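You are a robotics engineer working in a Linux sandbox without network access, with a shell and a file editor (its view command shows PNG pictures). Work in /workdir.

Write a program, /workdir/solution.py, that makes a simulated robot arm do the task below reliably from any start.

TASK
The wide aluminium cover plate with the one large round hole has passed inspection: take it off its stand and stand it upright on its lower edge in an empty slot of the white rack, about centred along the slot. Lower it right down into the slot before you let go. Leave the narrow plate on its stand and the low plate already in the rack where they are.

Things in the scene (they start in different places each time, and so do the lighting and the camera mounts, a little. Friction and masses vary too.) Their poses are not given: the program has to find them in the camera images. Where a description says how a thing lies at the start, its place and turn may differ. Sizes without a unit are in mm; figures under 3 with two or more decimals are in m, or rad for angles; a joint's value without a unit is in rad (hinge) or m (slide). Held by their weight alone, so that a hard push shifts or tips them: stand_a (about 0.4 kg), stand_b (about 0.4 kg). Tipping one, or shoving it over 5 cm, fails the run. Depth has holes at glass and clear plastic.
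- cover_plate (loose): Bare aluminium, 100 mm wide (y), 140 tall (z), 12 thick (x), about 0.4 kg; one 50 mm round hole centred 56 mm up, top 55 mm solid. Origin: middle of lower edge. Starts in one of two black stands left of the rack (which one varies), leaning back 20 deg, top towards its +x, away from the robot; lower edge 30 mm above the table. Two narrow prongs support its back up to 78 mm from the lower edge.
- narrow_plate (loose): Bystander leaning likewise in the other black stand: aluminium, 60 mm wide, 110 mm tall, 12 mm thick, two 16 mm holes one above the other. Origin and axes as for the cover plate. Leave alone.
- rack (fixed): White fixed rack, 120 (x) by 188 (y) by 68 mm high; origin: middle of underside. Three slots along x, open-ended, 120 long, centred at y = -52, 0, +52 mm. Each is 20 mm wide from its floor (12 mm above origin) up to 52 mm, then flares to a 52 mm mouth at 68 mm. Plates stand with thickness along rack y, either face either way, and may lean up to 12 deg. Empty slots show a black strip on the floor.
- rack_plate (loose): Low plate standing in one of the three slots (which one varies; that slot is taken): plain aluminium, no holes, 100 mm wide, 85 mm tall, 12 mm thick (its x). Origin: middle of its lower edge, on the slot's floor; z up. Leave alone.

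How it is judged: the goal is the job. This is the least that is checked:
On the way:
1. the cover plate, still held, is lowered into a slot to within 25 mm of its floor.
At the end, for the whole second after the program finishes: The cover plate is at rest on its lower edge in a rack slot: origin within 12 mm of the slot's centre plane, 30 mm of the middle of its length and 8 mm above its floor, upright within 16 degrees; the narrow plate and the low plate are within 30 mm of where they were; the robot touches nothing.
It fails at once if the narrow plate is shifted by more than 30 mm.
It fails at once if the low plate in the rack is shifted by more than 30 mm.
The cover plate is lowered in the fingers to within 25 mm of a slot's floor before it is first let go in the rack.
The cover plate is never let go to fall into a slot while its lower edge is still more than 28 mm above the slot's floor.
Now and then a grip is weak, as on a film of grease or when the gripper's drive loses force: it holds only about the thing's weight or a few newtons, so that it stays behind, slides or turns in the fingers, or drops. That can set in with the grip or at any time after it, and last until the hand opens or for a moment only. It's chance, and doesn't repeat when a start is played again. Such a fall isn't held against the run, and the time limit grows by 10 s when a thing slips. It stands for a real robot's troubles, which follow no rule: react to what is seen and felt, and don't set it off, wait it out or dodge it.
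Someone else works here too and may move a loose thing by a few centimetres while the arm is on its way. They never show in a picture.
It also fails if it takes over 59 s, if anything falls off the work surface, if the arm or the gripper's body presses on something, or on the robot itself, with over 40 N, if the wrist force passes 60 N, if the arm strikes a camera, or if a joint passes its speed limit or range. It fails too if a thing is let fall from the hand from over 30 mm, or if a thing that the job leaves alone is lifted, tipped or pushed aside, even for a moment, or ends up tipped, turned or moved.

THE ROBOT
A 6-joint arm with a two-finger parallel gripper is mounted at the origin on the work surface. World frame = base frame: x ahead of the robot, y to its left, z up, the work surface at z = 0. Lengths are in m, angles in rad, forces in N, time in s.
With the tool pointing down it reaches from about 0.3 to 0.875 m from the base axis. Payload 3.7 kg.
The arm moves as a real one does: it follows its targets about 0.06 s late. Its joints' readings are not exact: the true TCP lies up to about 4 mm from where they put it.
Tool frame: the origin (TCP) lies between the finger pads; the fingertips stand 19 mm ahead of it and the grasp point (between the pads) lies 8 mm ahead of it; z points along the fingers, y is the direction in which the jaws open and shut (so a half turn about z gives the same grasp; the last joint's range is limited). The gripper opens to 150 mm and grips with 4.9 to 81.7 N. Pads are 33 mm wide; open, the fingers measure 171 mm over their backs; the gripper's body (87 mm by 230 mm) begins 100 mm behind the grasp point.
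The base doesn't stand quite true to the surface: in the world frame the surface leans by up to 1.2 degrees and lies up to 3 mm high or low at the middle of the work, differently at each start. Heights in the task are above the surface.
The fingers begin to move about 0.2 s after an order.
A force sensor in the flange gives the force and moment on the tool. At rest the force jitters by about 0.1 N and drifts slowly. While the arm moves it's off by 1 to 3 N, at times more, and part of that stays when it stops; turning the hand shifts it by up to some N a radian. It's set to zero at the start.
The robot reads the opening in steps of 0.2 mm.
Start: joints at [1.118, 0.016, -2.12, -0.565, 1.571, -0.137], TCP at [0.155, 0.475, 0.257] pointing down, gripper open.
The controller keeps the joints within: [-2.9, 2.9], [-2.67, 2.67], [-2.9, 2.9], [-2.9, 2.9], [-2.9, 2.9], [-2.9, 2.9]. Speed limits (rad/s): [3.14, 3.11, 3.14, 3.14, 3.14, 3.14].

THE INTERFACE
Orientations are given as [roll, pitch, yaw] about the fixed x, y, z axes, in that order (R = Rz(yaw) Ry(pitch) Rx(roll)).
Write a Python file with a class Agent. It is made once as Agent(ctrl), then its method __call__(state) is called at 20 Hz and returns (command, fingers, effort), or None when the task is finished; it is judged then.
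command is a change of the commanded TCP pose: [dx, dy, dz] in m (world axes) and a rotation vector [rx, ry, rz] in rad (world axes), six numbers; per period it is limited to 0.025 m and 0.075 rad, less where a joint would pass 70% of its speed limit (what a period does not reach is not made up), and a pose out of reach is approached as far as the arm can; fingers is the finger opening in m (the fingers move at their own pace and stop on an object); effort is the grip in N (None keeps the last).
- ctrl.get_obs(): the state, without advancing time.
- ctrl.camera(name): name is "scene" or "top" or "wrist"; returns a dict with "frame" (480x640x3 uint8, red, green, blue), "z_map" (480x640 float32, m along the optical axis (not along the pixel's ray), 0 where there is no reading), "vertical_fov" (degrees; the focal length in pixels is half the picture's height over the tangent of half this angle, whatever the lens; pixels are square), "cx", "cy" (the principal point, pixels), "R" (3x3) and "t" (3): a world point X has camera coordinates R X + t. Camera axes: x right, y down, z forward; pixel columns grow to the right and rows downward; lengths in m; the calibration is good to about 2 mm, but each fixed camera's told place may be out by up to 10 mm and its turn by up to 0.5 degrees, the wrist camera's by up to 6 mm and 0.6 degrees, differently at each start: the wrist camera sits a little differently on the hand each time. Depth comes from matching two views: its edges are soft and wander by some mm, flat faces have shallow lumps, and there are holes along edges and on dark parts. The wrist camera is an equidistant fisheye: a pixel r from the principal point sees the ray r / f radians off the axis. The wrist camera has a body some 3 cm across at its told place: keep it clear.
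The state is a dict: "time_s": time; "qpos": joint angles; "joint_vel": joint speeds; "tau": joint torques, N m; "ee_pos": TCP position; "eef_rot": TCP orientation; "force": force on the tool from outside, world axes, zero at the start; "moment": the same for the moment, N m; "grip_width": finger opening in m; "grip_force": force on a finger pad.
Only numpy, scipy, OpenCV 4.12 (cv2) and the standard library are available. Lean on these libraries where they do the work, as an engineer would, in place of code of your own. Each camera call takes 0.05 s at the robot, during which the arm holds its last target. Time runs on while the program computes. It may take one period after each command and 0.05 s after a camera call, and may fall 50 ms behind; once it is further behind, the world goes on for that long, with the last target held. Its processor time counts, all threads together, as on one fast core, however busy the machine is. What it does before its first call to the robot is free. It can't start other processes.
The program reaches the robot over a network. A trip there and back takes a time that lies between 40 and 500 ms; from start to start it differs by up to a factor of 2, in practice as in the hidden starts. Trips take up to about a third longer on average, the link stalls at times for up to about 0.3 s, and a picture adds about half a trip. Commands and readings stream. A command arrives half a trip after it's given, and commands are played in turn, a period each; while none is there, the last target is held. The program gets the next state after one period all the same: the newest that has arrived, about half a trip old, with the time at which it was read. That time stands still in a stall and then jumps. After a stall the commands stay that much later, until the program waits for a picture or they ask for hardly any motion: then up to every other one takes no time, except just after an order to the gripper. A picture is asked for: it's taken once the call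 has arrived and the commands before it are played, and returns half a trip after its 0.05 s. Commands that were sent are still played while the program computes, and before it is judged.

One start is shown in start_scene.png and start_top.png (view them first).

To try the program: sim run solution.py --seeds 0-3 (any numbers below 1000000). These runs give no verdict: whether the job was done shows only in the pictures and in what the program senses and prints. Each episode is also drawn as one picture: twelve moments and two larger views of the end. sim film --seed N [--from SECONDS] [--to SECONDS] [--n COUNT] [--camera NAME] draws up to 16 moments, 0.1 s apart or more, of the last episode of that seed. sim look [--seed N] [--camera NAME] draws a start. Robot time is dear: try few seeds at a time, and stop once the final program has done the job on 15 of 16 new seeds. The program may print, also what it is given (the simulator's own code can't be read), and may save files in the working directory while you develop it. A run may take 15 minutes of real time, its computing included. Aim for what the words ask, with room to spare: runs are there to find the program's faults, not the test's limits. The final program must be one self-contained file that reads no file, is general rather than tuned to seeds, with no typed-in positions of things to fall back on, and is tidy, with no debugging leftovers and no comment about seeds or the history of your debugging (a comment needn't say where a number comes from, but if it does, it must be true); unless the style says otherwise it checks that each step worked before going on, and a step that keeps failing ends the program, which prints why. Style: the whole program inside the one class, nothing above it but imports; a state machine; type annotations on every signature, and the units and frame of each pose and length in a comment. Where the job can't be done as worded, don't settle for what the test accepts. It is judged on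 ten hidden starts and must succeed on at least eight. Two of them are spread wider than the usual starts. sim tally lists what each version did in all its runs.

View /workdir/start_scene.png

View /workdir/start_top.png

```bash
cd /workdir; ls -la; sim --help; nproc; python3 -V
```

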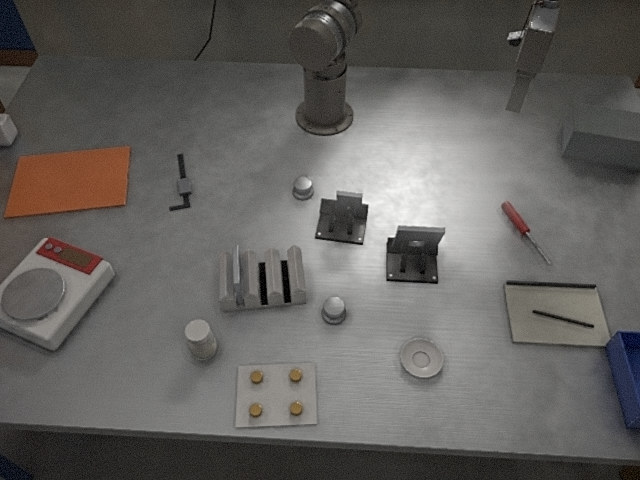

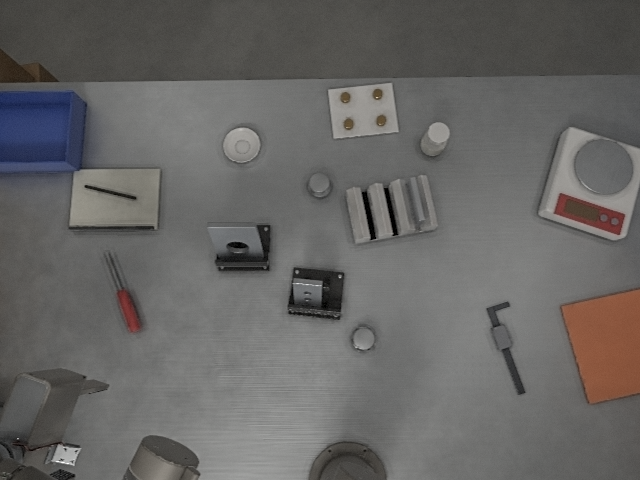

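```text
total 804
drwxr-xr-x  3 agent agent   4096 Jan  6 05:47 .
drwxr-xr-x 23 root  root    4096 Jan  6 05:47 ..
drwxr-xr-x  2 agent agent   4096 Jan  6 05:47 pics
-rw-r--r--  1 agent agent 439178 Jan  1  1970 start_scene.png
-rw-r--r--  1 agent agent 365695 Jan  1  1970 start_top.png
usage: sim [-h] {run,look,film,tally} ...

positional arguments:
  {run,look,film,tally}

options:
  -h, --help            show this help message and exit
4
Python 3.13.15
```

```bash
cd /workdir; sim run --help; sim look --help; sim film --help; sim tally --help; ls pics; python3 -c "import numpy, scipy, cv2; print(numpy.__version__, scipy.__version__, cv2.__version__)"; python3 -c "import matplotlib"
```

```text
usage: sim run [-h] [--seeds SEEDS] [--film] program

positional arguments:
  program

options:
  -h, --help     show this help message and exit
  --seeds SEEDS
  --film
usage: sim look [-h] [--seed SEED] [--camera CAMERA]

options:
  -h, --help       show this help message and exit
  --seed SEED
  --camera CAMERA
usage: sim film [-h] [--seed SEED] [--from START] [--to STOP] [--n N]
                [--camera CAMERA]

options:
  -h, --help       show this help message and exit
  --seed SEED
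  --from START
  --to STOP
  --n N
  --camera CAMERA
usage: sim tally [-h] [program]

positional arguments:
  program

options:
  -h, --help  show this help message and exit
2.3.5 1.16.1 4.12.0
Traceback (most recent call last):
  File "<string>", line 1, in <module>
    import matplotlib
ModuleNotFoundError: No module named 'matplotlib'
```

```bash
cd /workdir; mkdir -p data; cat > grab.py <<'E'
import numpy as np, pickle, os, time
class Agent:
    def __init__(s, ctrl):
        s.c=ctrl
    def __call__(s, st):
        d={'st':st}
        print(st)
        for n in ('scene','top','wrist'):
            d[n]=s.c.camera(n); print(n, s.c.get_obs()['time_s'], {k:v for k,v in d[n].items() if k not in('frame','z_map')})
        i=len(os.listdir('/workdir/data'))
        pickle.dump(d,open(f'/workdir/data/g{i}_{os.getpid()}.pkl','wb'))
        return None
E
time sim run grab.py --seeds 0-3; ls data pics
```

```text
seed 0: ran (2.59 s)
  peaks (forces smoothed over 0.04 s; joint_speed as a share of its limit): {'wrist_N': 0.02, 'joint_speed': 0.0}
  printed:
    {'time_s': 0.0, 'qpos': array([ 1.11818845,  0.01640485, -2.11960221, -0.56427111,  1.57080414,
           -0.13683232]), 'joint_vel': array([ 1.76902363e-03, -9.44548524e-04, -2.96074187e-03, -1.66577966e-03,
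           -2.56722698e-03,  9.83867819e-05]), 'tau': array([-3.57143532e-02, -1.75970683e+01,  1.80955728e+01, -4.75575675e+00,
           -1.44897777e-02,  4.56272854e-03]), 'ee_pos': array([0.15519889, 0.47513843, 0.25718167]), 'eef_rot': array([-3.14145674e+00,  9.29769321e-04,  1.25502083e+00]), 'force': array([0., 0., 0.]), 'moment': array([-7.20445265e-05, -1.01368950e-03,  6.13191323e-04]), 'grip_force': 0.0, 'grip_width': 0.149947}
    scene 0.2667 {'vertical_fov': 46.03047880927466, 'cx': 321.80054056439315, 'cy': 244.7214715510268, 'R': array([[-0.04974809,  0.99857058,  0.01954286],
           [ 0.80583286,  0.05169053, -0.58988261],
           [-0.5900496 , -0.01359725, -0.80725249]]), 't': array([-0.01462154, -0.37797822,  1.6475487 ])}
    top 0.7167 {'vertical_fov': 50.276245274981, 'cx': 323.9375826811086, 'cy': 238.59122164714557, 'R': array([[-0.01014621, -0.99990209, -0.00963675],
           [-0.98441699,  0.01168012, -0.17546159],
           [ 0.17555697,  0.00770631, -0.98443911]]), 't': array([0.02593117, 0.52443221, 1.10358911])}
    wrist 1.175 {'vertical_fov': 65.70646984690485, 'cx': 320.6309153579123, 'cy': 240.92399043882824, 'R': array([[ 9.50937979e-01, -3.09381370e-01,  3.58446878e-04],
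           [-3.01035134e-01, -9.25015816e-01,  2.31783494e-01],
           [-7.13779258e-02, -2.20519632e-01, -9.72767333e-01]]), 't': array([-0.01249228,  0.45657045,  0.56702021])}
seed 1: ran (2.95 s)
  peaks (forces smoothed over 0.04 s; joint_speed as a share of its limit): {'wrist_N': 0.04, 'joint_speed': 0.0}
  printed:
    {'time_s': 0.0, 'qpos': array([ 1.11820901,  0.01640905, -2.11962309, -0.56428339,  1.57081333,
           -0.13679261]), 'joint_vel': array([-0.00062177,  0.00096122, -0.00317169, -0.00056753,  0.00367464,
            0.00286462]), 'tau': array([-2.87435323e-01, -1.71963669e+01,  1.82657863e+01, -4.77975267e+00,
           -1.49029976e-02,  1.04802851e-02]), 'ee_pos': array([0.15518439, 0.47513731, 0.257172  ]), 'eef_rot': array([-3.14144593e+00,  9.41203253e-04,  1.25500168e+00]), 'force': array([0., 0., 0.]), 'moment': array([0.01174924, 0.00783237, 0.00442724]), 'grip_force': 0.0, 'grip_width': 0.149947}
    scene 0.375 {'vertical_fov': 46.03047880927466, 'cx': 321.80054056439315, 'cy': 244.7214715510268, 'R': array([[-0.01377781,  0.99987675,  0.00752761],
           [ 0.7903705 ,  0.01550164, -0.61243299],
           [-0.61247419, -0.00248838, -0.79048667]]), 't': array([-0.03979217, -0.38369271,  1.6243844 ])}
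    top 0.8917 {'vertical_fov': 50.276245274981, 'cx': 323.9375826811086, 'cy': 238.59122164714557, 'R': array([[-0.01981459, -0.99978785, -0.00562548],
           [-0.98554762,  0.02047853, -0.16815624],
           [ 0.16823577,  0.00221223, -0.9857443 ]]), 't': array([0.05087569, 0.51565539, 1.12629653])}
    wrist 1.4667 {'vertical_fov': 65.70646984690485, 'cx': 320.6309153579123, 'cy': 240.92399043882824, 'R': array([[ 9.50939715e-01, -3.09376038e-01,  3.54459038e-04],
           [-3.01029584e-01, -9.25019382e-01,  2.31776473e-01],
           [-7.13782054e-02, -2.20512156e-01, -9.72769007e-01]]), 't': array([-0.01249441,  0.45657132,  0.56702069])}
seed 2: ran (3.07 s)
  peaks (forces smoothed over 0.04 s; joint_speed as a share of its limit): {'wrist_N': 0.03, 'joint_speed': 0.0}
  printed:
    {'time_s': 0.0, 'qpos': array([ 1.11822215,  0.0161533 , -2.11963381, -0.56427181,  1.57079109,
           -0.1367809 ]), 'joint_vel': array([-0.00112842, -0.00335681,  0.00155145,  0.00011788,  0.00190542,
           -0.00249491]), 'tau': array([ 2.60463341e-02, -2.14442916e+01,  1.81121583e+01, -4.75119188e+00,
           -1.02419036e-02, -8.13995366e-03]), 'ee_pos': array([0.15518191, 0.47513399, 0.25729094]), 'eef_rot': array([-3.14149981e+00,  7.12965670e-04,  1.25500308e+00]), 'force': array([0., 0., 0.]), 'moment': array([-0.00018036,  0.00170691,  0.00128717]), 'grip_force': 0.0, 'grip_width': 0.149947}
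    scene 0.4083 {'vertical_fov': 46.03047880927466, 'cx': 321.80054056439315, 'cy': 244.7214715510268, 'R': array([[-0.05201987,  0.99863616,  0.00444385],
           [ 0.80630425,  0.04462576, -0.58981522],
           [-0.58920912, -0.02709901, -0.80752601]]), 't': array([-8.09745287e-04, -4.00456660e-01,  1.64109412e+00])}
    top 0.9917 {'vertical_fov': 50.276245274981, 'cx': 323.9375826811086, 'cy': 238.59122164714557, 'R': array([[ 0.01367298, -0.99982392,  0.01285221],
           [-0.98262498, -0.01581492, -0.18492713],
           [ 0.18509782, -0.01010039, -0.98266819]]), 't': array([0.0151405 , 0.52817313, 1.12462371])}
    wrist 1.5833 {'vertical_fov': 65.70646984690485, 'cx': 320.6309153579123, 'cy': 240.92399043882824, 'R': array([[ 9.50937415e-01, -3.09383013e-01,  4.29156724e-04],
           [-3.01088042e-01, -9.25120676e-01,  2.31295756e-01],
           [-7.11619561e-02, -2.20077002e-01, -9.72883389e-01]]), 't': array([-0.01252127,  0.45674239,  0.56705783])}
seed 3: ran (2.84 s)
  peaks (forces smoothed over 0.04 s; joint_speed as a share of its limit): {'wrist_N': 0.02, 'joint_speed': 0.0}
  printed:
    {'time_s': 0.0, 'qpos': array([ 1.11820082,  0.01615312, -2.11964823, -0.56427327,  1.57081857,
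           -0.13680075]), 'joint_vel': array([-0.00163259, -0.00039698, -0.00033726,  0.00128063, -0.0005864 ,
           -0.00168829]), 'tau': array([ 3.35160426e-01, -2.14524231e+01,  1.81084390e+01, -4.73741568e+00,
            2.05247054e-02, -1.33437529e-03]), 'ee_pos': array([0.15518312, 0.4751285 , 0.25728429]), 'eef_rot': array([-3.14147082e+00,  7.21885017e-04,  1.25500160e+00]), 'force': array([0., 0., 0.]), 'moment': array([-0.00924952,  0.00144873,  0.00705114]), 'grip_force': 0.0, 'grip_width': 0.149947}
    scene 0.3583 {'vertical_fov': 46.03047880927466, 'cx': 321.80054056439315, 'cy': 244.7214715510268, 'R': array([[-0.0454947 ,  0.99896338, -0.00155149],
           [ 0.81733943,  0.03633015, -0.5750099 ],
           [-0.57435746, -0.027428  , -0.81814498]]), 't': array([ 0.0022483 , -0.40899   ,  1.63319681])}
    top 0.8917 {'vertical_fov': 50.276245274981, 'cx': 323.9375826811086, 'cy': 238.59122164714557, 'R': array([[ 0.02345804, -0.99967728, -0.00974941],
           [-0.98524498, -0.02146341, -0.16979884],
           [ 0.16953479,  0.01358871, -0.98543052]]), 't': array([0.03262808, 0.50304963, 1.12822899])}
    wrist 1.4 {'vertical_fov': 65.70646984690485, 'cx': 320.6309153579123, 'cy': 240.92399043882824, 'R': array([[ 9.50935467e-01, -3.09388987e-01,  4.37775412e-04],
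           [-3.01095663e-01, -9.25117899e-01,  2.31296939e-01],
           [-7.11557318e-02, -2.20080275e-01, -9.72883104e-01]]), 't': array([-0.01252229,  0.45673755,  0.56706057])}
4 run
data:
g0_892.pkl
g1_899.pkl
g2_895.pkl
g3_897.pkl

pics:

real	0m8.854s
user	0m0.037s
sys	0m0.015s
```

```bash
cd /workdir; cat > util.py <<'E'
import numpy as np, cv2, pickle, glob
def cloud(c, fish=False):
    z=c['z_map'].astype(float); f=240/np.tan(np.radians(c['vertical_fov'])/2)
    v,u=np.mgrid[:480,:640]
    x=(u-c['cx'])/f; y=(v-c['cy'])/f
    if fish:
        r=np.hypot(x,y)+1e-9; k=np.tan(r)/r; x=x*k; y=y*k
    P=np.stack([x*z,y*z,z],-1)
    return (P-c['t'])@c['R'], z>0
def hvis(c,fish=False,lo=-0.01,hi=0.18):
    P,ok=cloud(c,fish)
    h=cv2.applyColorMap(np.clip((P[...,2]-lo)/(hi-lo)*255,0,255).astype(np.uint8),cv2.COLORMAP_TURBO); h[~ok]=0
    return h
E
python3 -c "
from util import *
rows=[]
for f in sorted(glob.glob('data/g*.pkl')):
    d=pickle.load(open(f,'rb'))
    c=d['top']
    a=np.hstack([c['frame'][...,::-1],hvis(c)])
    rows.append(a)
cv2.imwrite('pics/a.png',np.vstack(rows))
rows=[]
for n in ('scene','wrist'):
    c=d[n]; rows.append(np.hstack([c['frame'][...,::-1],hvis(c,n=='wrist')]))
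cv2.imwrite('pics/b.png',np.vstack(rows))
c=d['wrist'];print(-c['R'].T@c['t'])
for n in ('scene','top'): c=d[n];print(-c['R'].T@c['t'])
"
```

View /workdir/pics/a.png

View /workdir/pics/b.png

```text
[0.18977956 0.54346435 0.44604394]
[1.28979541 0.06315135 1.08903435]
[0.3106237 0.03485   1.2026109]
```

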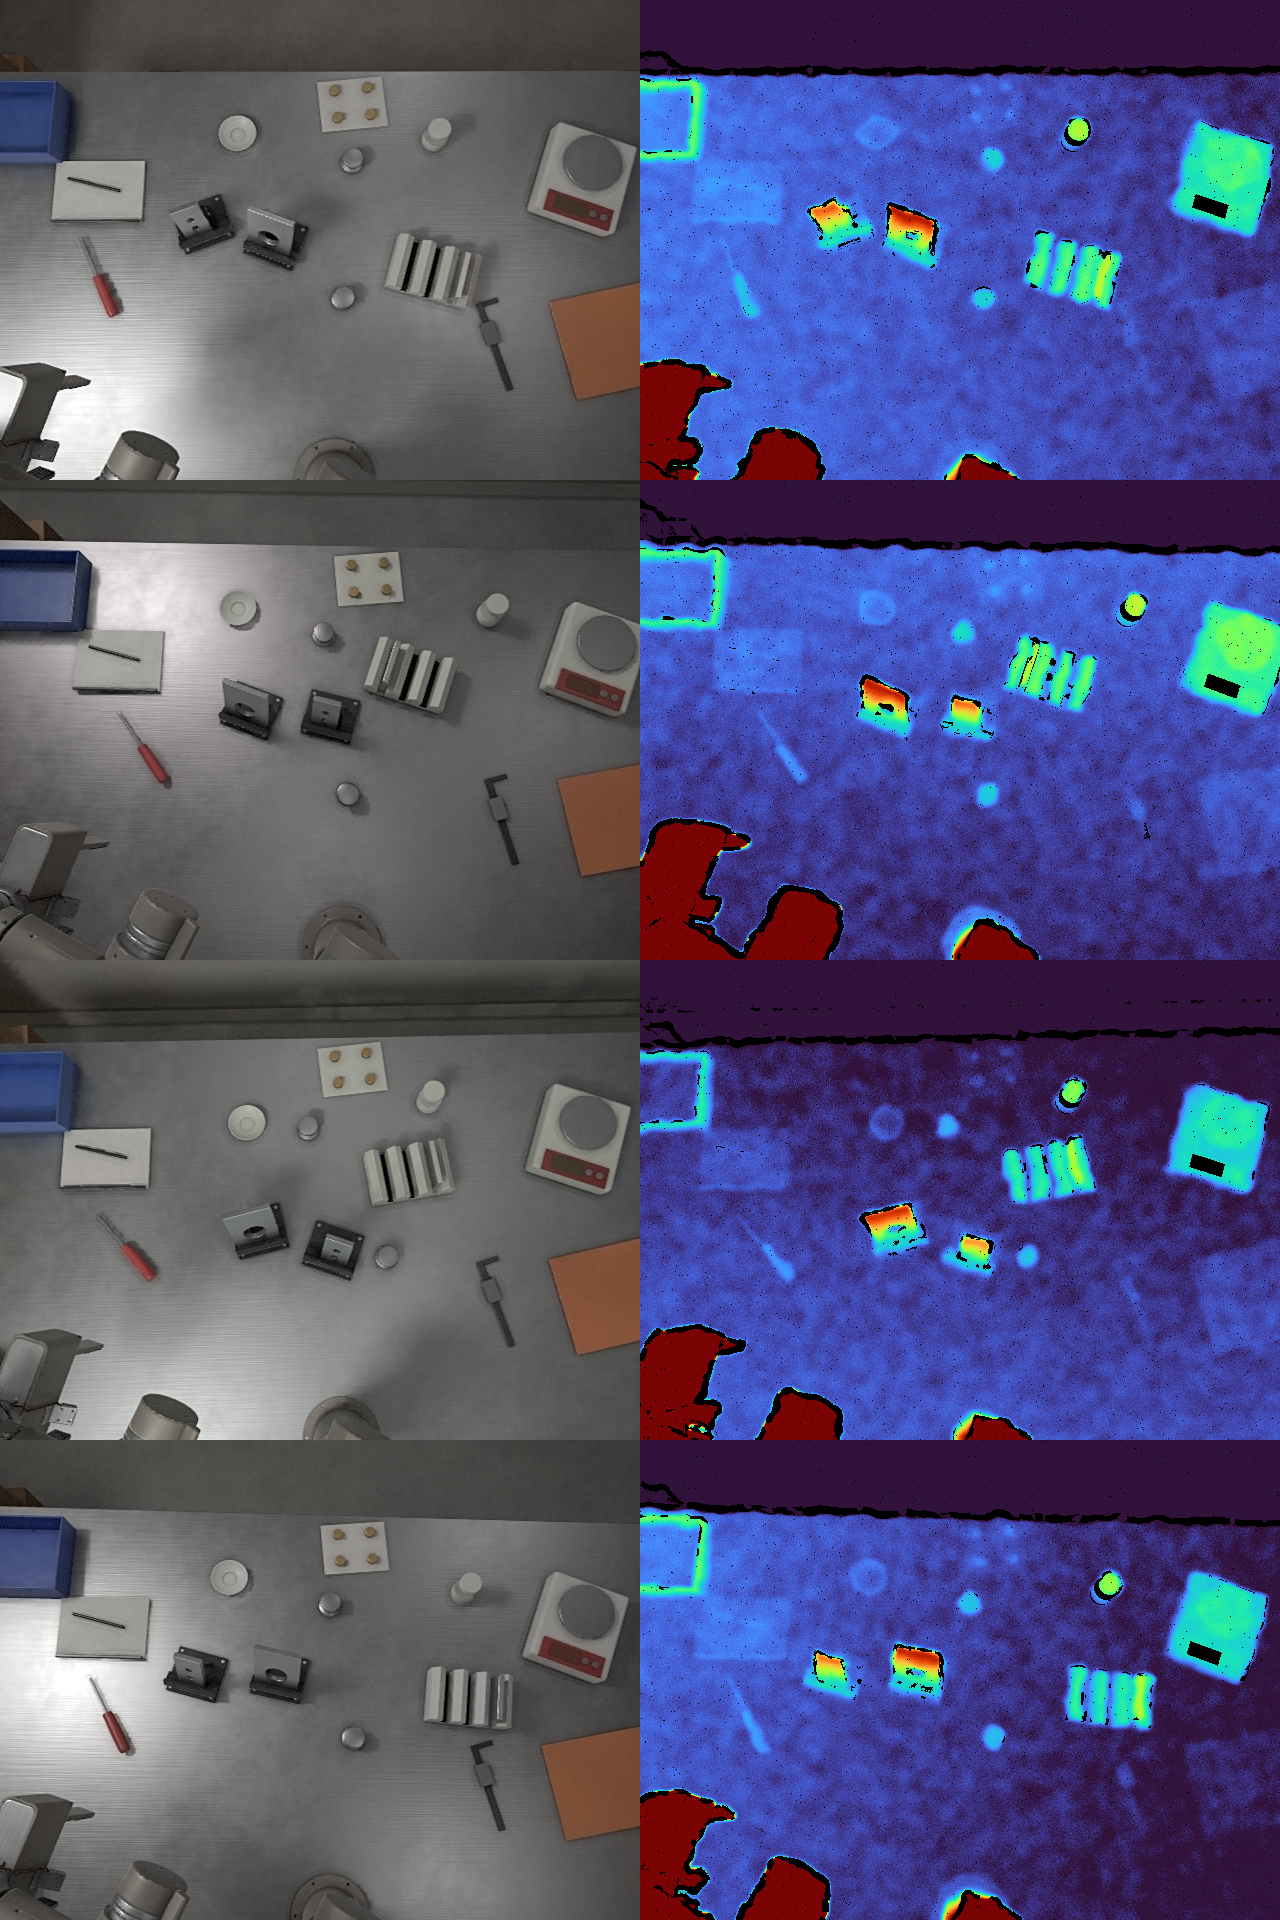

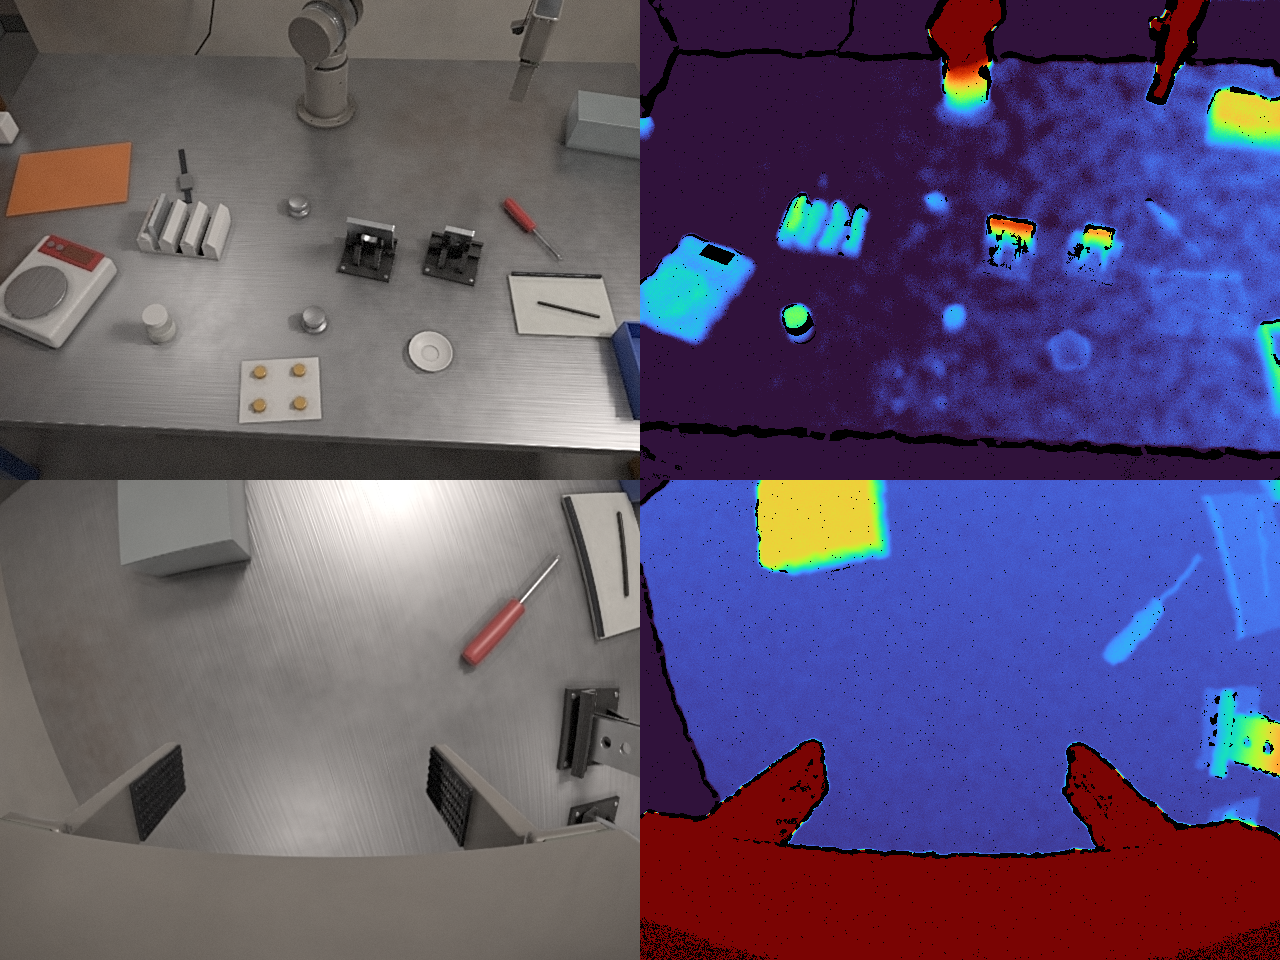

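```bash
cd /workdir; python3 -c "
from util import *
from scipy import ndimage as ni
for f in sorted(glob.glob('data/g*.pkl')):
    d=pickle.load(open(f,'rb'))
    P,ok=cloud(d['top'])
    m=ok&(abs(P[...,2])<0.02)&(P[...,0]>0.2)&(P[...,0]<0.85)&(abs(P[...,1])<0.5)
    Q=P[m]; 
    for t in (0.02,0.008,0.005):
        A=np.c_[Q[:,:2],np.ones(len(Q))]; c=np.linalg.lstsq(A,Q[:,2],rcond=None)[0]; r=A@c-Q[:,2]; Q=Q[abs(r)<t]
    print(f,c,r.std())
    h=P[...,2]-P[...,0]*c[0]-P[...,1]*c[1]-c[2]
    L,n=ni.label(ni.binary_closing(ok&(h>0.045)&(h<0.2)&(P[...,0]>0.25)&(abs(P[...,1])<0.45),iterations=3))
    for i in range(1,n+1):
        m=(L==i)&ok
        if m.sum()<200: continue
        q=P[m]; print('  ',m.sum(),q.mean(0).round(3),np.percentile(h[m],98).round(3),cv2.minAreaRect(q[:,:2].astype('f')))
"
```

```text
data/g0_892.pkl [-0.00090225  0.01259593  0.00771839] 0.003038194210365458
   362 [ 0.766 -0.24   0.082] 0.087 ((0.7744989991188049, -0.24408374726772308), (0.047331418842077255, 0.06325051933526993), 81.07402038574219)
   1005 [0.561 0.304 0.097] 0.13 ((0.5639885067939758, 0.30739590525627136), (0.07925575226545334, 0.07651352882385254), 26.455400466918945)
   1543 [0.529 0.134 0.109] 0.159 ((0.5333523750305176, 0.1387786716222763), (0.105282261967659, 0.09911477565765381), 74.53421783447266)
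   687 [ 0.473 -0.146  0.062] 0.066 ((0.47709378600120544, -0.14720413088798523), (0.03713762015104294, 0.11661272495985031), 72.29498291015625)
   670 [ 0.457 -0.196  0.062] 0.066 ((0.4568251371383667, -0.19804686307907104), (0.033205218613147736, 0.11624757200479507), 76.39471435546875)
   1780 [ 0.435 -0.264  0.068] 0.092 ((0.4366421401500702, -0.2684572637081146), (0.08266811817884445, 0.12533317506313324), 70.90645599365234)
data/g1_899.pkl [ 0.01952398  0.00118422 -0.00448677] 0.0031054132224695697
   353 [ 0.768 -0.341  0.087] 0.086 ((0.7734630107879639, -0.34663569927215576), (0.04592417553067207, 0.06961856037378311), 59.98679733276367)
   1516 [ 0.622 -0.105  0.068] 0.084 ((0.6274900436401367, -0.10656560957431793), (0.08400626480579376, 0.12449733167886734), 71.58100891113281)
   523 [ 0.596 -0.174  0.065] 0.068 ((0.6017149686813354, -0.17513424158096313), (0.0318688340485096, 0.11920379847288132), 72.76939392089844)
   622 [ 0.589 -0.224  0.064] 0.068 ((0.590901792049408, -0.22586175799369812), (0.03450721874833107, 0.125727117061615), 72.65625)
   1403 [0.521 0.218 0.108] 0.159 ((0.5221707224845886, 0.22173625230789185), (0.11838828027248383, 0.08752084523439407), 49.69898986816406)
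   723 [0.505 0.04  0.092] 0.131 ((0.5077979564666748, 0.03996329382061958), (0.07057859003543854, 0.05885007977485657), 88.21222686767578)
data/g2_895.pkl [-0.01836147  0.00701137  0.00726043] 0.003148531136788058
   369 [ 0.76  -0.216  0.072] 0.089 ((0.7688055038452148, -0.22087669372558594), (0.04561948776245117, 0.07590509206056595), 61.996028900146484)
   1659 [ 0.583 -0.203  0.061] 0.095 ((0.5920276641845703, -0.20566041767597198), (0.13032743334770203, 0.08501087874174118), 8.77495002746582)
   656 [ 0.572 -0.131  0.052] 0.065 ((0.5765448808670044, -0.1341305673122406), (0.1220347210764885, 0.040565770119428635), 3.9206254482269287)
   618 [ 0.569 -0.077  0.054] 0.067 ((0.5699512362480164, -0.07947374880313873), (0.12127973139286041, 0.03417045995593071), 12.378360748291016)
   1507 [0.45  0.196 0.097] 0.157 ((0.45623672008514404, 0.20043040812015533), (0.09451546519994736, 0.1042613536119461), 13.556730270385742)
   689 [0.394 0.02  0.085] 0.127 ((0.3958791196346283, 0.019964486360549927), (0.06719788163900375, 0.06656571477651596), 81.82217407226562)
data/g3_897.pkl [ 0.00766416  0.01620819 -0.00416116] 0.0031481384906647107
   363 [ 0.754 -0.314  0.075] 0.088 ((0.7597637176513672, -0.32005786895751953), (0.04654071480035782, 0.06816711276769638), 50.1961555480957)
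   1646 [0.54  0.129 0.099] 0.162 ((0.5509366393089294, 0.13460999727249146), (0.12256855517625809, 0.10066123306751251), 78.8449935913086)
   823 [0.532 0.321 0.086] 0.13 ((0.5378362536430359, 0.3258730471134186), (0.08063425123691559, 0.07055385410785675), 7.024669647216797)
   611 [ 0.5   -0.233  0.055] 0.069 ((0.5014595985412598, -0.23648056387901306), (0.034085195511579514, 0.122412770986557), 83.68411254882812)
   608 [ 0.491 -0.286  0.051] 0.066 ((0.49210333824157715, -0.28890299797058105), (0.03193727880716324, 0.11649570614099503), 84.4601821899414)
   1729 [ 0.484 -0.359  0.06 ] 0.096 ((0.4873494505882263, -0.36747270822525024), (0.08951634913682938, 0.12552793323993683), 85.01248168945312)
```

```bash
cd /workdir; cat > explore.py <<'E'
import numpy as np, pickle, os, cv2
from scipy.spatial.transform import Rotation as Rot
from scipy import ndimage as ni
def cloud(c, fish=False):
    z=c['z_map'].astype(float); f=240/np.tan(np.radians(c['vertical_fov'])/2)
    v,u=np.mgrid[:480,:640]
    x=(u-c['cx'])/f; y=(v-c['cy'])/f
    if fish:
        r=np.hypot(x,y)+1e-9; k=np.tan(r)/r; x=x*k; y=y*k
    P=np.stack([x*z,y*z,z],-1)
    return (P-c['t'])@c['R'], z>0
def down(yaw): return Rot.from_euler('xyz',[np.pi,0,yaw]).as_matrix()
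class Agent:
    def __init__(s, ctrl):
        s.c=ctrl; s.g=s.run(); s.log=[]; s.pics={}; s.w=0.15; s.e=40
    def __call__(s, st):
        s.st=st; s.log.append(st)
        try: cmd=next(s.g)
        except StopIteration:
            pickle.dump((s.log,s.pics),open(f'/workdir/data/e_{s.tag}.pkl','wb')); return None
        return cmd,s.w,s.e
    def wait(s,n):
        for _ in range(n): yield np.zeros(6)
    def move(s,p,R,v=0.3):
        dp=p-s.p; dr=Rot.from_matrix(R@s.R.T).as_rotvec()
        n=int(max(np.linalg.norm(dp)/v,np.linalg.norm(dr)/1.2,0.3)*1.57*20)
        for k in np.diff((1-np.cos(np.linspace(0,np.pi,n+1)))/2): yield np.r_[dp,dr]*k
        s.p=p; s.R=R
        yield from s.wait(3)
    def pic(s,name,cam='wrist'):
        c=s.c.camera(cam); c['st']=s.c.get_obs(); c['p']=s.p; c['Rt']=s.R; s.pics[name]=c
        print(name,c['st']['time_s'],(c['st']['ee_pos']-s.p).round(4),c['st']['force'].round(2),c['st']['grip_width'],c['st']['grip_force'],c['st']['qpos'].round(2))
        return c
    def run(s):
        s.p=s.st['ee_pos'].copy(); s.R=Rot.from_euler('xyz',s.st['eef_rot']).as_matrix()
        P,ok=cloud(s.pic('top','top'))
        m=ok&(abs(P[...,2])<0.02)&(P[...,0]>0.2)&(P[...,0]<0.85)&(abs(P[...,1])<0.5)
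        Q=P[m][::20]
        for t in (0.02,0.008,0.005):
            A=np.c_[Q[:,:2],np.ones(len(Q))]; c=np.linalg.lstsq(A,Q[:,2],rcond=None)[0]; r=A@c-Q[:,2]; Q=Q[abs(r)<t]
        h=P[...,2]-P[...,0]*c[0]-P[...,1]*c[1]-c[2]
        ws=ok&(P[...,0]>0.3)&(abs(P[...,1])<0.45)&(P[...,0]<0.72)
        q=P[ws&(h>0.142)&(h<0.18)]; top=np.median(q,0); q=q[np.linalg.norm(q-top,axis=1)<0.07]
        w=np.linalg.svd(q[:,:2]-q[:,:2].mean(0),full_matrices=False)[2][0]; w*=np.sign(w[1]); yaw=np.arctan2(w[1],w[0])
        top=q.mean(0); s.tag=f'{top[0]:.2f}_{top[1]:.2f}'
        q=P[ws&(h>0.045)&(h<0.1)&(P[...,1]<-0.04)&(P[...,1]>-0.42)]; rack=q.mean(0)
        print(top,yaw,rack)
        s.w=0.06
        yield from s.move(np.r_[top[:2],0.27]+[-0.12,-0.03,0],down(yaw)); s.pic('face')
        R=down(yaw)@Rot.from_euler('x',np.radians(-20)).as_matrix()
        if R[0,2]>0: R=down(yaw)@Rot.from_euler('x',np.radians(20)).as_matrix()
        yield from s.move(np.r_[top[:2],0.27]+[-0.05,-0.03,0],down(yaw)); s.pic('face2')
        yield from s.move(top-R[:,2]*0.06,R); s.pic('pre')
        s.w=0.03
        yield from s.move(np.r_[top[:2],0.27],down(yaw))
        yield from s.move(np.r_[rack[:2],0.25],down(0)); s.pic('rack')
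        yield from s.move(np.r_[rack[:2],0.18],down(0)); s.pic('rack2')
        s.w=0
        yield from s.wait(15); s.pic('shut')
E
sim run explore.py --seeds 0-1; python3 -c "
from util import *
f=sorted(glob.glob('data/e_*'))[0]
log,p=pickle.load(open(f,'rb'))
cv2.imwrite('pics/a.png',np.vstack([np.hstack([p[n]['frame'][...,::-1],hvis(p[n],True)]) for n in ('face','face2','pre')]))
cv2.imwrite('pics/b.png',np.vstack([np.hstack([p[n]['frame'][...,::-1],hvis(p[n],True,hi=0.1)]) for n in ('rack','rack2','shut')]))
"
```

View /workdir/pics/a.png

View /workdir/pics/b.png

```text
seed 0: ran (12.36 s, 0.06 s of it while the program computed)
  peaks (forces smoothed over 0.04 s; joint_speed as a share of its limit): {'wrist_N': 3.38, 'joint_speed': 0.49}
  printed:
    top 0.2667 [-0. -0. -0.] [-0.03 -0.16 -0.04] 0.149947 0.0 [ 1.12  0.02 -2.12 -0.56  1.57 -0.14]
    [0.54516539 0.12795479 0.15979715] 1.22982710688701 [ 0.44540799 -0.22649173  0.06530463]
    face 3.3917 [-0.0001 -0.      0.0003] [ 0.31  0.38 -0.19] 0.059891999999999994 0.0 [ 0.07 -0.17 -2.24 -0.5   1.57 -1.16]
    face2 4.4333 [-0.0001  0.0005  0.0008] [-0.33  0.35 -0.62] 0.059891999999999994 0.0 [ 0.06  0.01 -2.08 -0.52  1.57 -1.17]
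    pre 5.5333 [-0.0008 -0.0004  0.002 ] [ 0.08 -0.2  -0.14] 0.059891999999999994 0.0 [ 0.04  0.37 -1.63 -0.1   1.7  -1.21]
    rack 8.6167 [-0.0001  0.0001  0.0003] [ 7.08 -7.9   0.11] 0.029945999999999997 0.0 [-0.61  0.03 -2.14 -0.59  1.57 -0.61]
    rack2 9.725 [ 0.0003 -0.      0.0008] [ 6.84 -8.05 -0.32] 0.029945999999999997 0.0 [-0.61  0.16 -2.26 -0.86  1.57 -0.61]
    shut 10.9083 [ 0.0003 -0.      0.0008] [ 7.26 -7.98 -0.1 ] 0.000434 0.0 [-0.61  0.16 -2.26 -0.86  1.57 -0.61]
seed 1: ran (13.16 s, 0.05 s of it while the program computed)
  peaks (forces smoothed over 0.04 s; joint_speed as a share of its limit): {'wrist_N': 3.1, 'joint_speed': 0.47}
  printed:
    top 0.375 [0. 0. 0.] [-0.14 -0.02 -0.13] 0.149947 0.0 [ 1.12  0.02 -2.12 -0.56  1.57 -0.14]
    [0.46891412 0.2013194  0.15187873] 1.8074982306379814 [ 0.57666387 -0.16020738  0.05732177]
    face 3.0417 [0.     0.0001 0.0004] [ 1.66  3.19 -0.3 ] 0.059891999999999994 0.0 [ 0.28 -0.3  -2.33 -0.45  1.57 -1.53]
    face2 4.2 [-0.0001  0.0002  0.0008] [ 2.05  2.92 -0.37] 0.059891999999999994 0.0 [ 0.24 -0.12 -2.2  -0.51  1.57 -1.57]
    pre 5.45 [-0.0006 -0.0002  0.0021] [ 3.3   3.07 -2.25] 0.059891999999999994 0.0 [ 0.26  0.29 -1.74 -0.12  1.58 -1.54]
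    rack 9.1833 [-0.0001 -0.0002  0.0003] [-7.17  0.39  0.26] 0.029945999999999997 0.0 [-0.39  0.25 -1.87 -0.55  1.57 -0.39]
    rack2 10.35 [ 0.0005 -0.      0.0011] [-7.37 -0.11 -0.23] 0.029945999999999997 0.0 [-0.38  0.36 -1.98 -0.76  1.57 -0.39]
    shut 11.6667 [ 0.0006 -0.0001  0.0012] [-7.05 -0.19 -0.72] 0.000434 0.0 [-0.38  0.36 -1.98 -0.76  1.57 -0.39]
seed 0 drawn, picture: /workdir/pics/film_6_0.png
seed 1 drawn, picture: /workdir/pics/film_6_1.png
2 run
```

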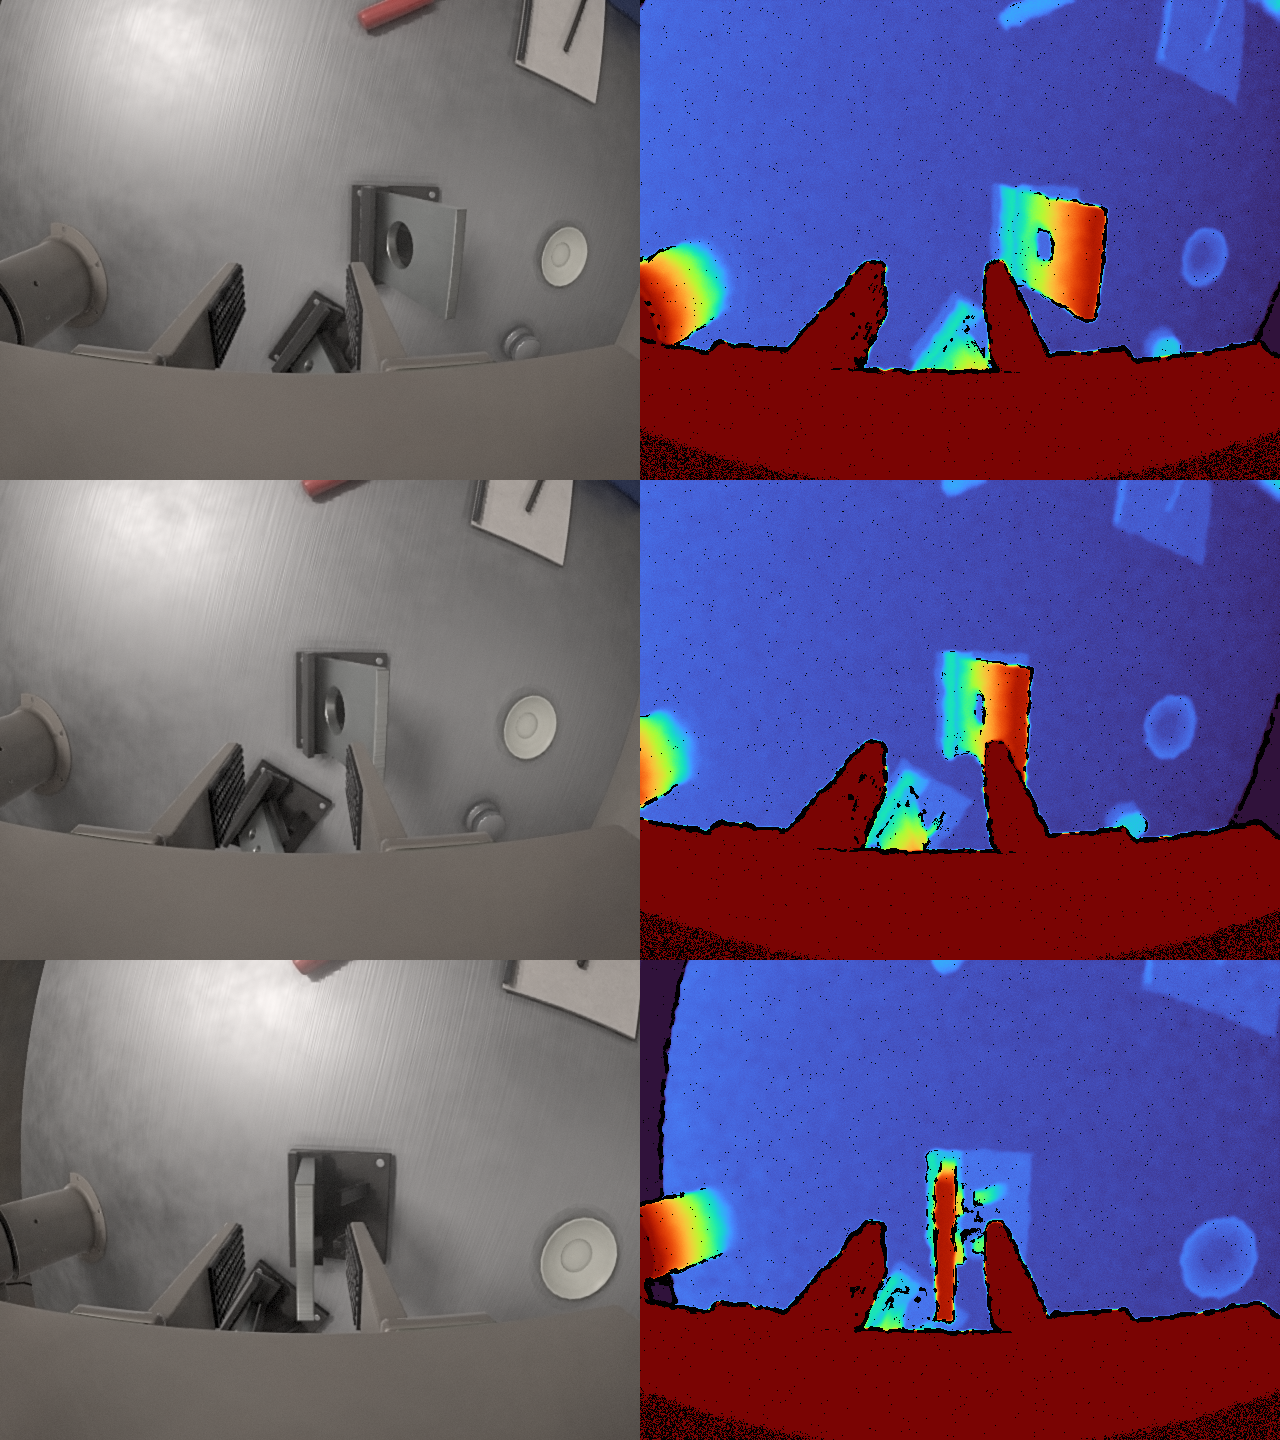

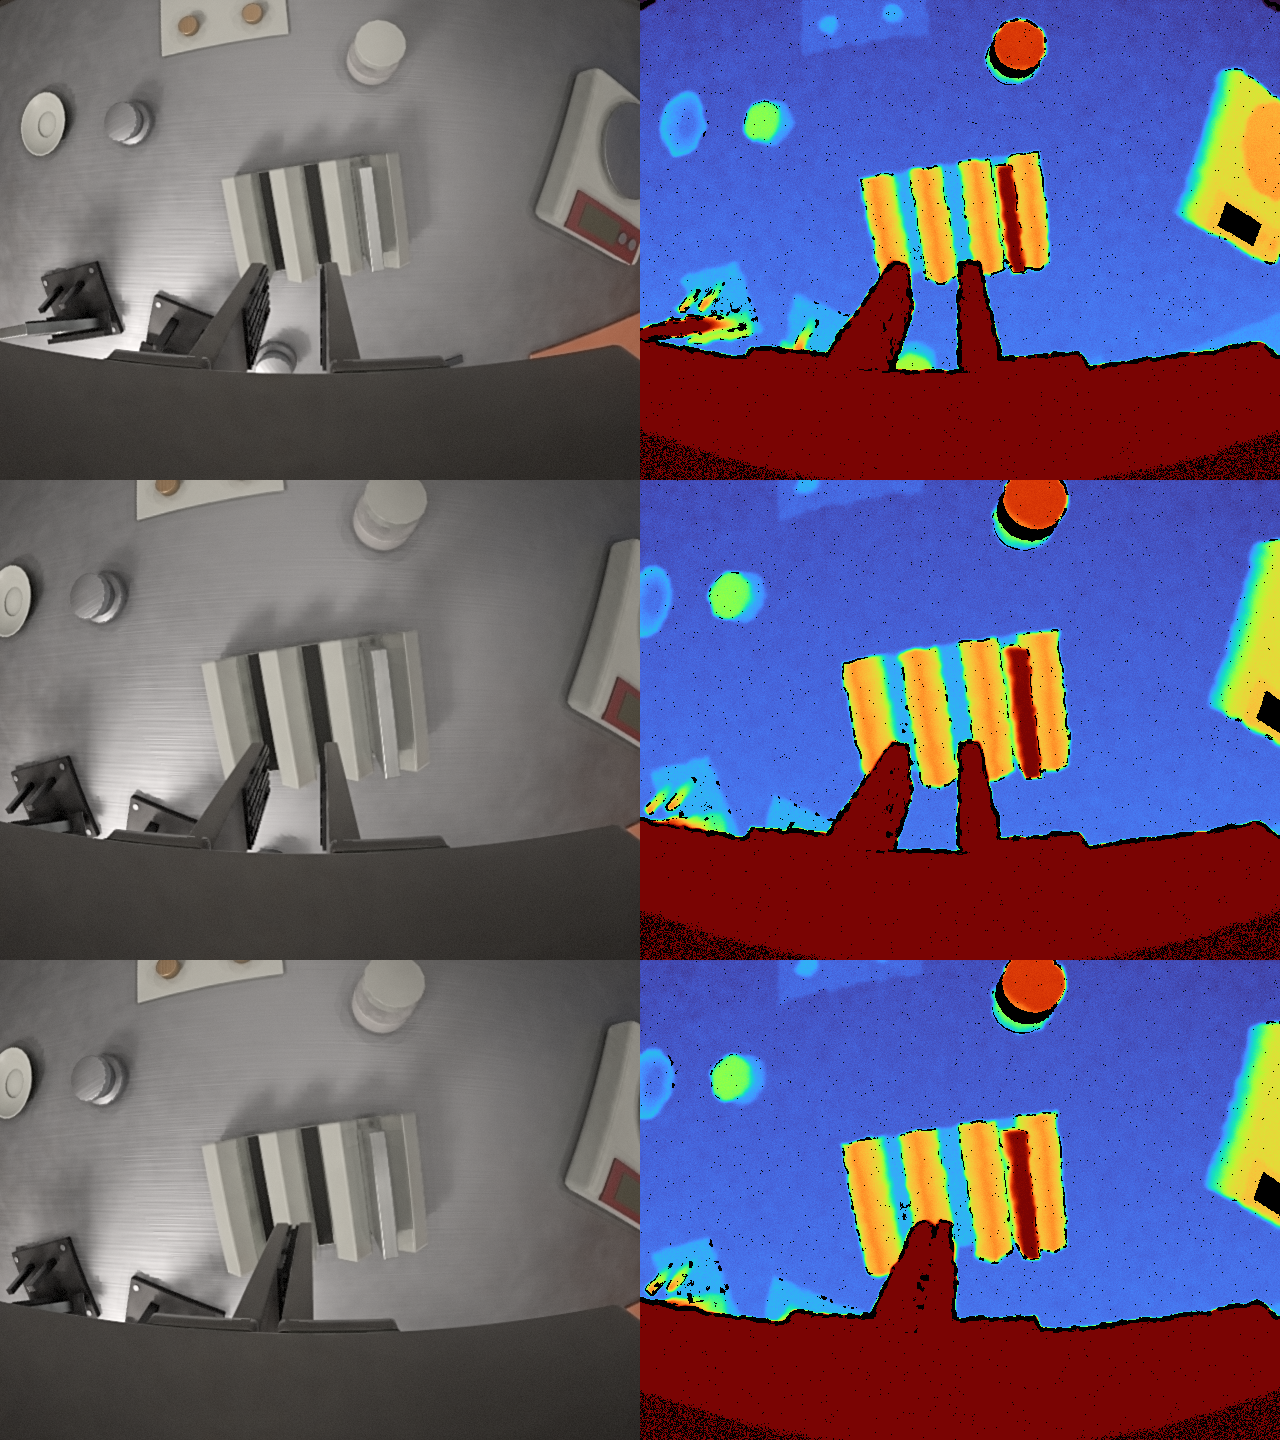

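```bash
cd /workdir; cat >> util.py <<'E'
from scipy.spatial.transform import Rotation as Rot
def toolcloud(c,st):
    P,ok=cloud(c,True); R=Rot.from_euler('xyz',st['eef_rot']).as_matrix()
    return (P-st['ee_pos'])@R, ok
def scat(pts,cols,rng,s=3000):
    (a,b),(c,d)=rng
    im=np.full((int((d-c)*s),int((b-a)*s),3),255,np.uint8)
    for x in np.arange(np.ceil(a*100),b*100): cv2.line(im,(int((x/100-a)*s),0),(int((x/100-a)*s),9999),(0,0,0) if x==0 else (220,220,220))
    for y in np.arange(np.ceil(c*100),d*100): cv2.line(im,(0,int((y/100-c)*s)),(9999,int((y/100-c)*s)),(0,0,0) if y==0 else (220,220,220))
    for p,col in zip(pts,cols):
        u=((p[:,0]-a)*s).astype(int); v=((p[:,1]-c)*s).astype(int); m=(u>=0)&(v>=0)&(u<im.shape[1])&(v<im.shape[0]); im[v[m],u[m]]=col
    return im
E
python3 -c "
from util import *
rows=[]
for n in ('face','shut'):
  pts=[]
  for f in sorted(glob.glob('data/e_*')):
    log,p=pickle.load(open(f,'rb')); c=p[n]
    Q,ok=toolcloud(c,c['st']); pts.append(Q[ok&(Q[...,2]<0.04)])
    R=Rot.from_euler('xyz',c['st']['eef_rot']).as_matrix()
    print((-c['R'].T@c['t']-c['st']['ee_pos'])@R, (c['R']@R).round(4).tolist())
  rows.append(np.hstack([scat([q[:,[1,2]] for q in pts],[(255,0,0),(0,0,255)],((-.08,.08),(-.18,.04)),4000),scat([q[:,[0,2]] for q in pts],[(255,0,0),(0,0,255)],((-.05,.08),(-.18,.04)),4000)]))
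cv2.imwrite('pics/a.png',np.vstack(rows))
"
```

View /workdir/pics/a.png

View /workdir/pics/film_6_0.png

```text
[ 0.07511375  0.01155395 -0.18876984] [[0.0001, 1.0, -0.0011], [-0.973, -0.0002, -0.231], [-0.231, 0.0011, 0.973]]
[ 0.07554952  0.01162363 -0.18860089] [[0.0012, 1.0, -0.0003], [-0.973, 0.0011, -0.2309], [-0.2309, 0.0006, 0.973]]
[ 0.07555202  0.01164061 -0.18864065] [[0.0013, 1.0, -0.0005], [-0.973, 0.0011, -0.2309], [-0.2309, 0.0008, 0.973]]
[ 0.0755577   0.01161809 -0.18864428] [[0.0013, 1.0, -0.0005], [-0.973, 0.0011, -0.2309], [-0.2309, 0.0008, 0.973]]
```

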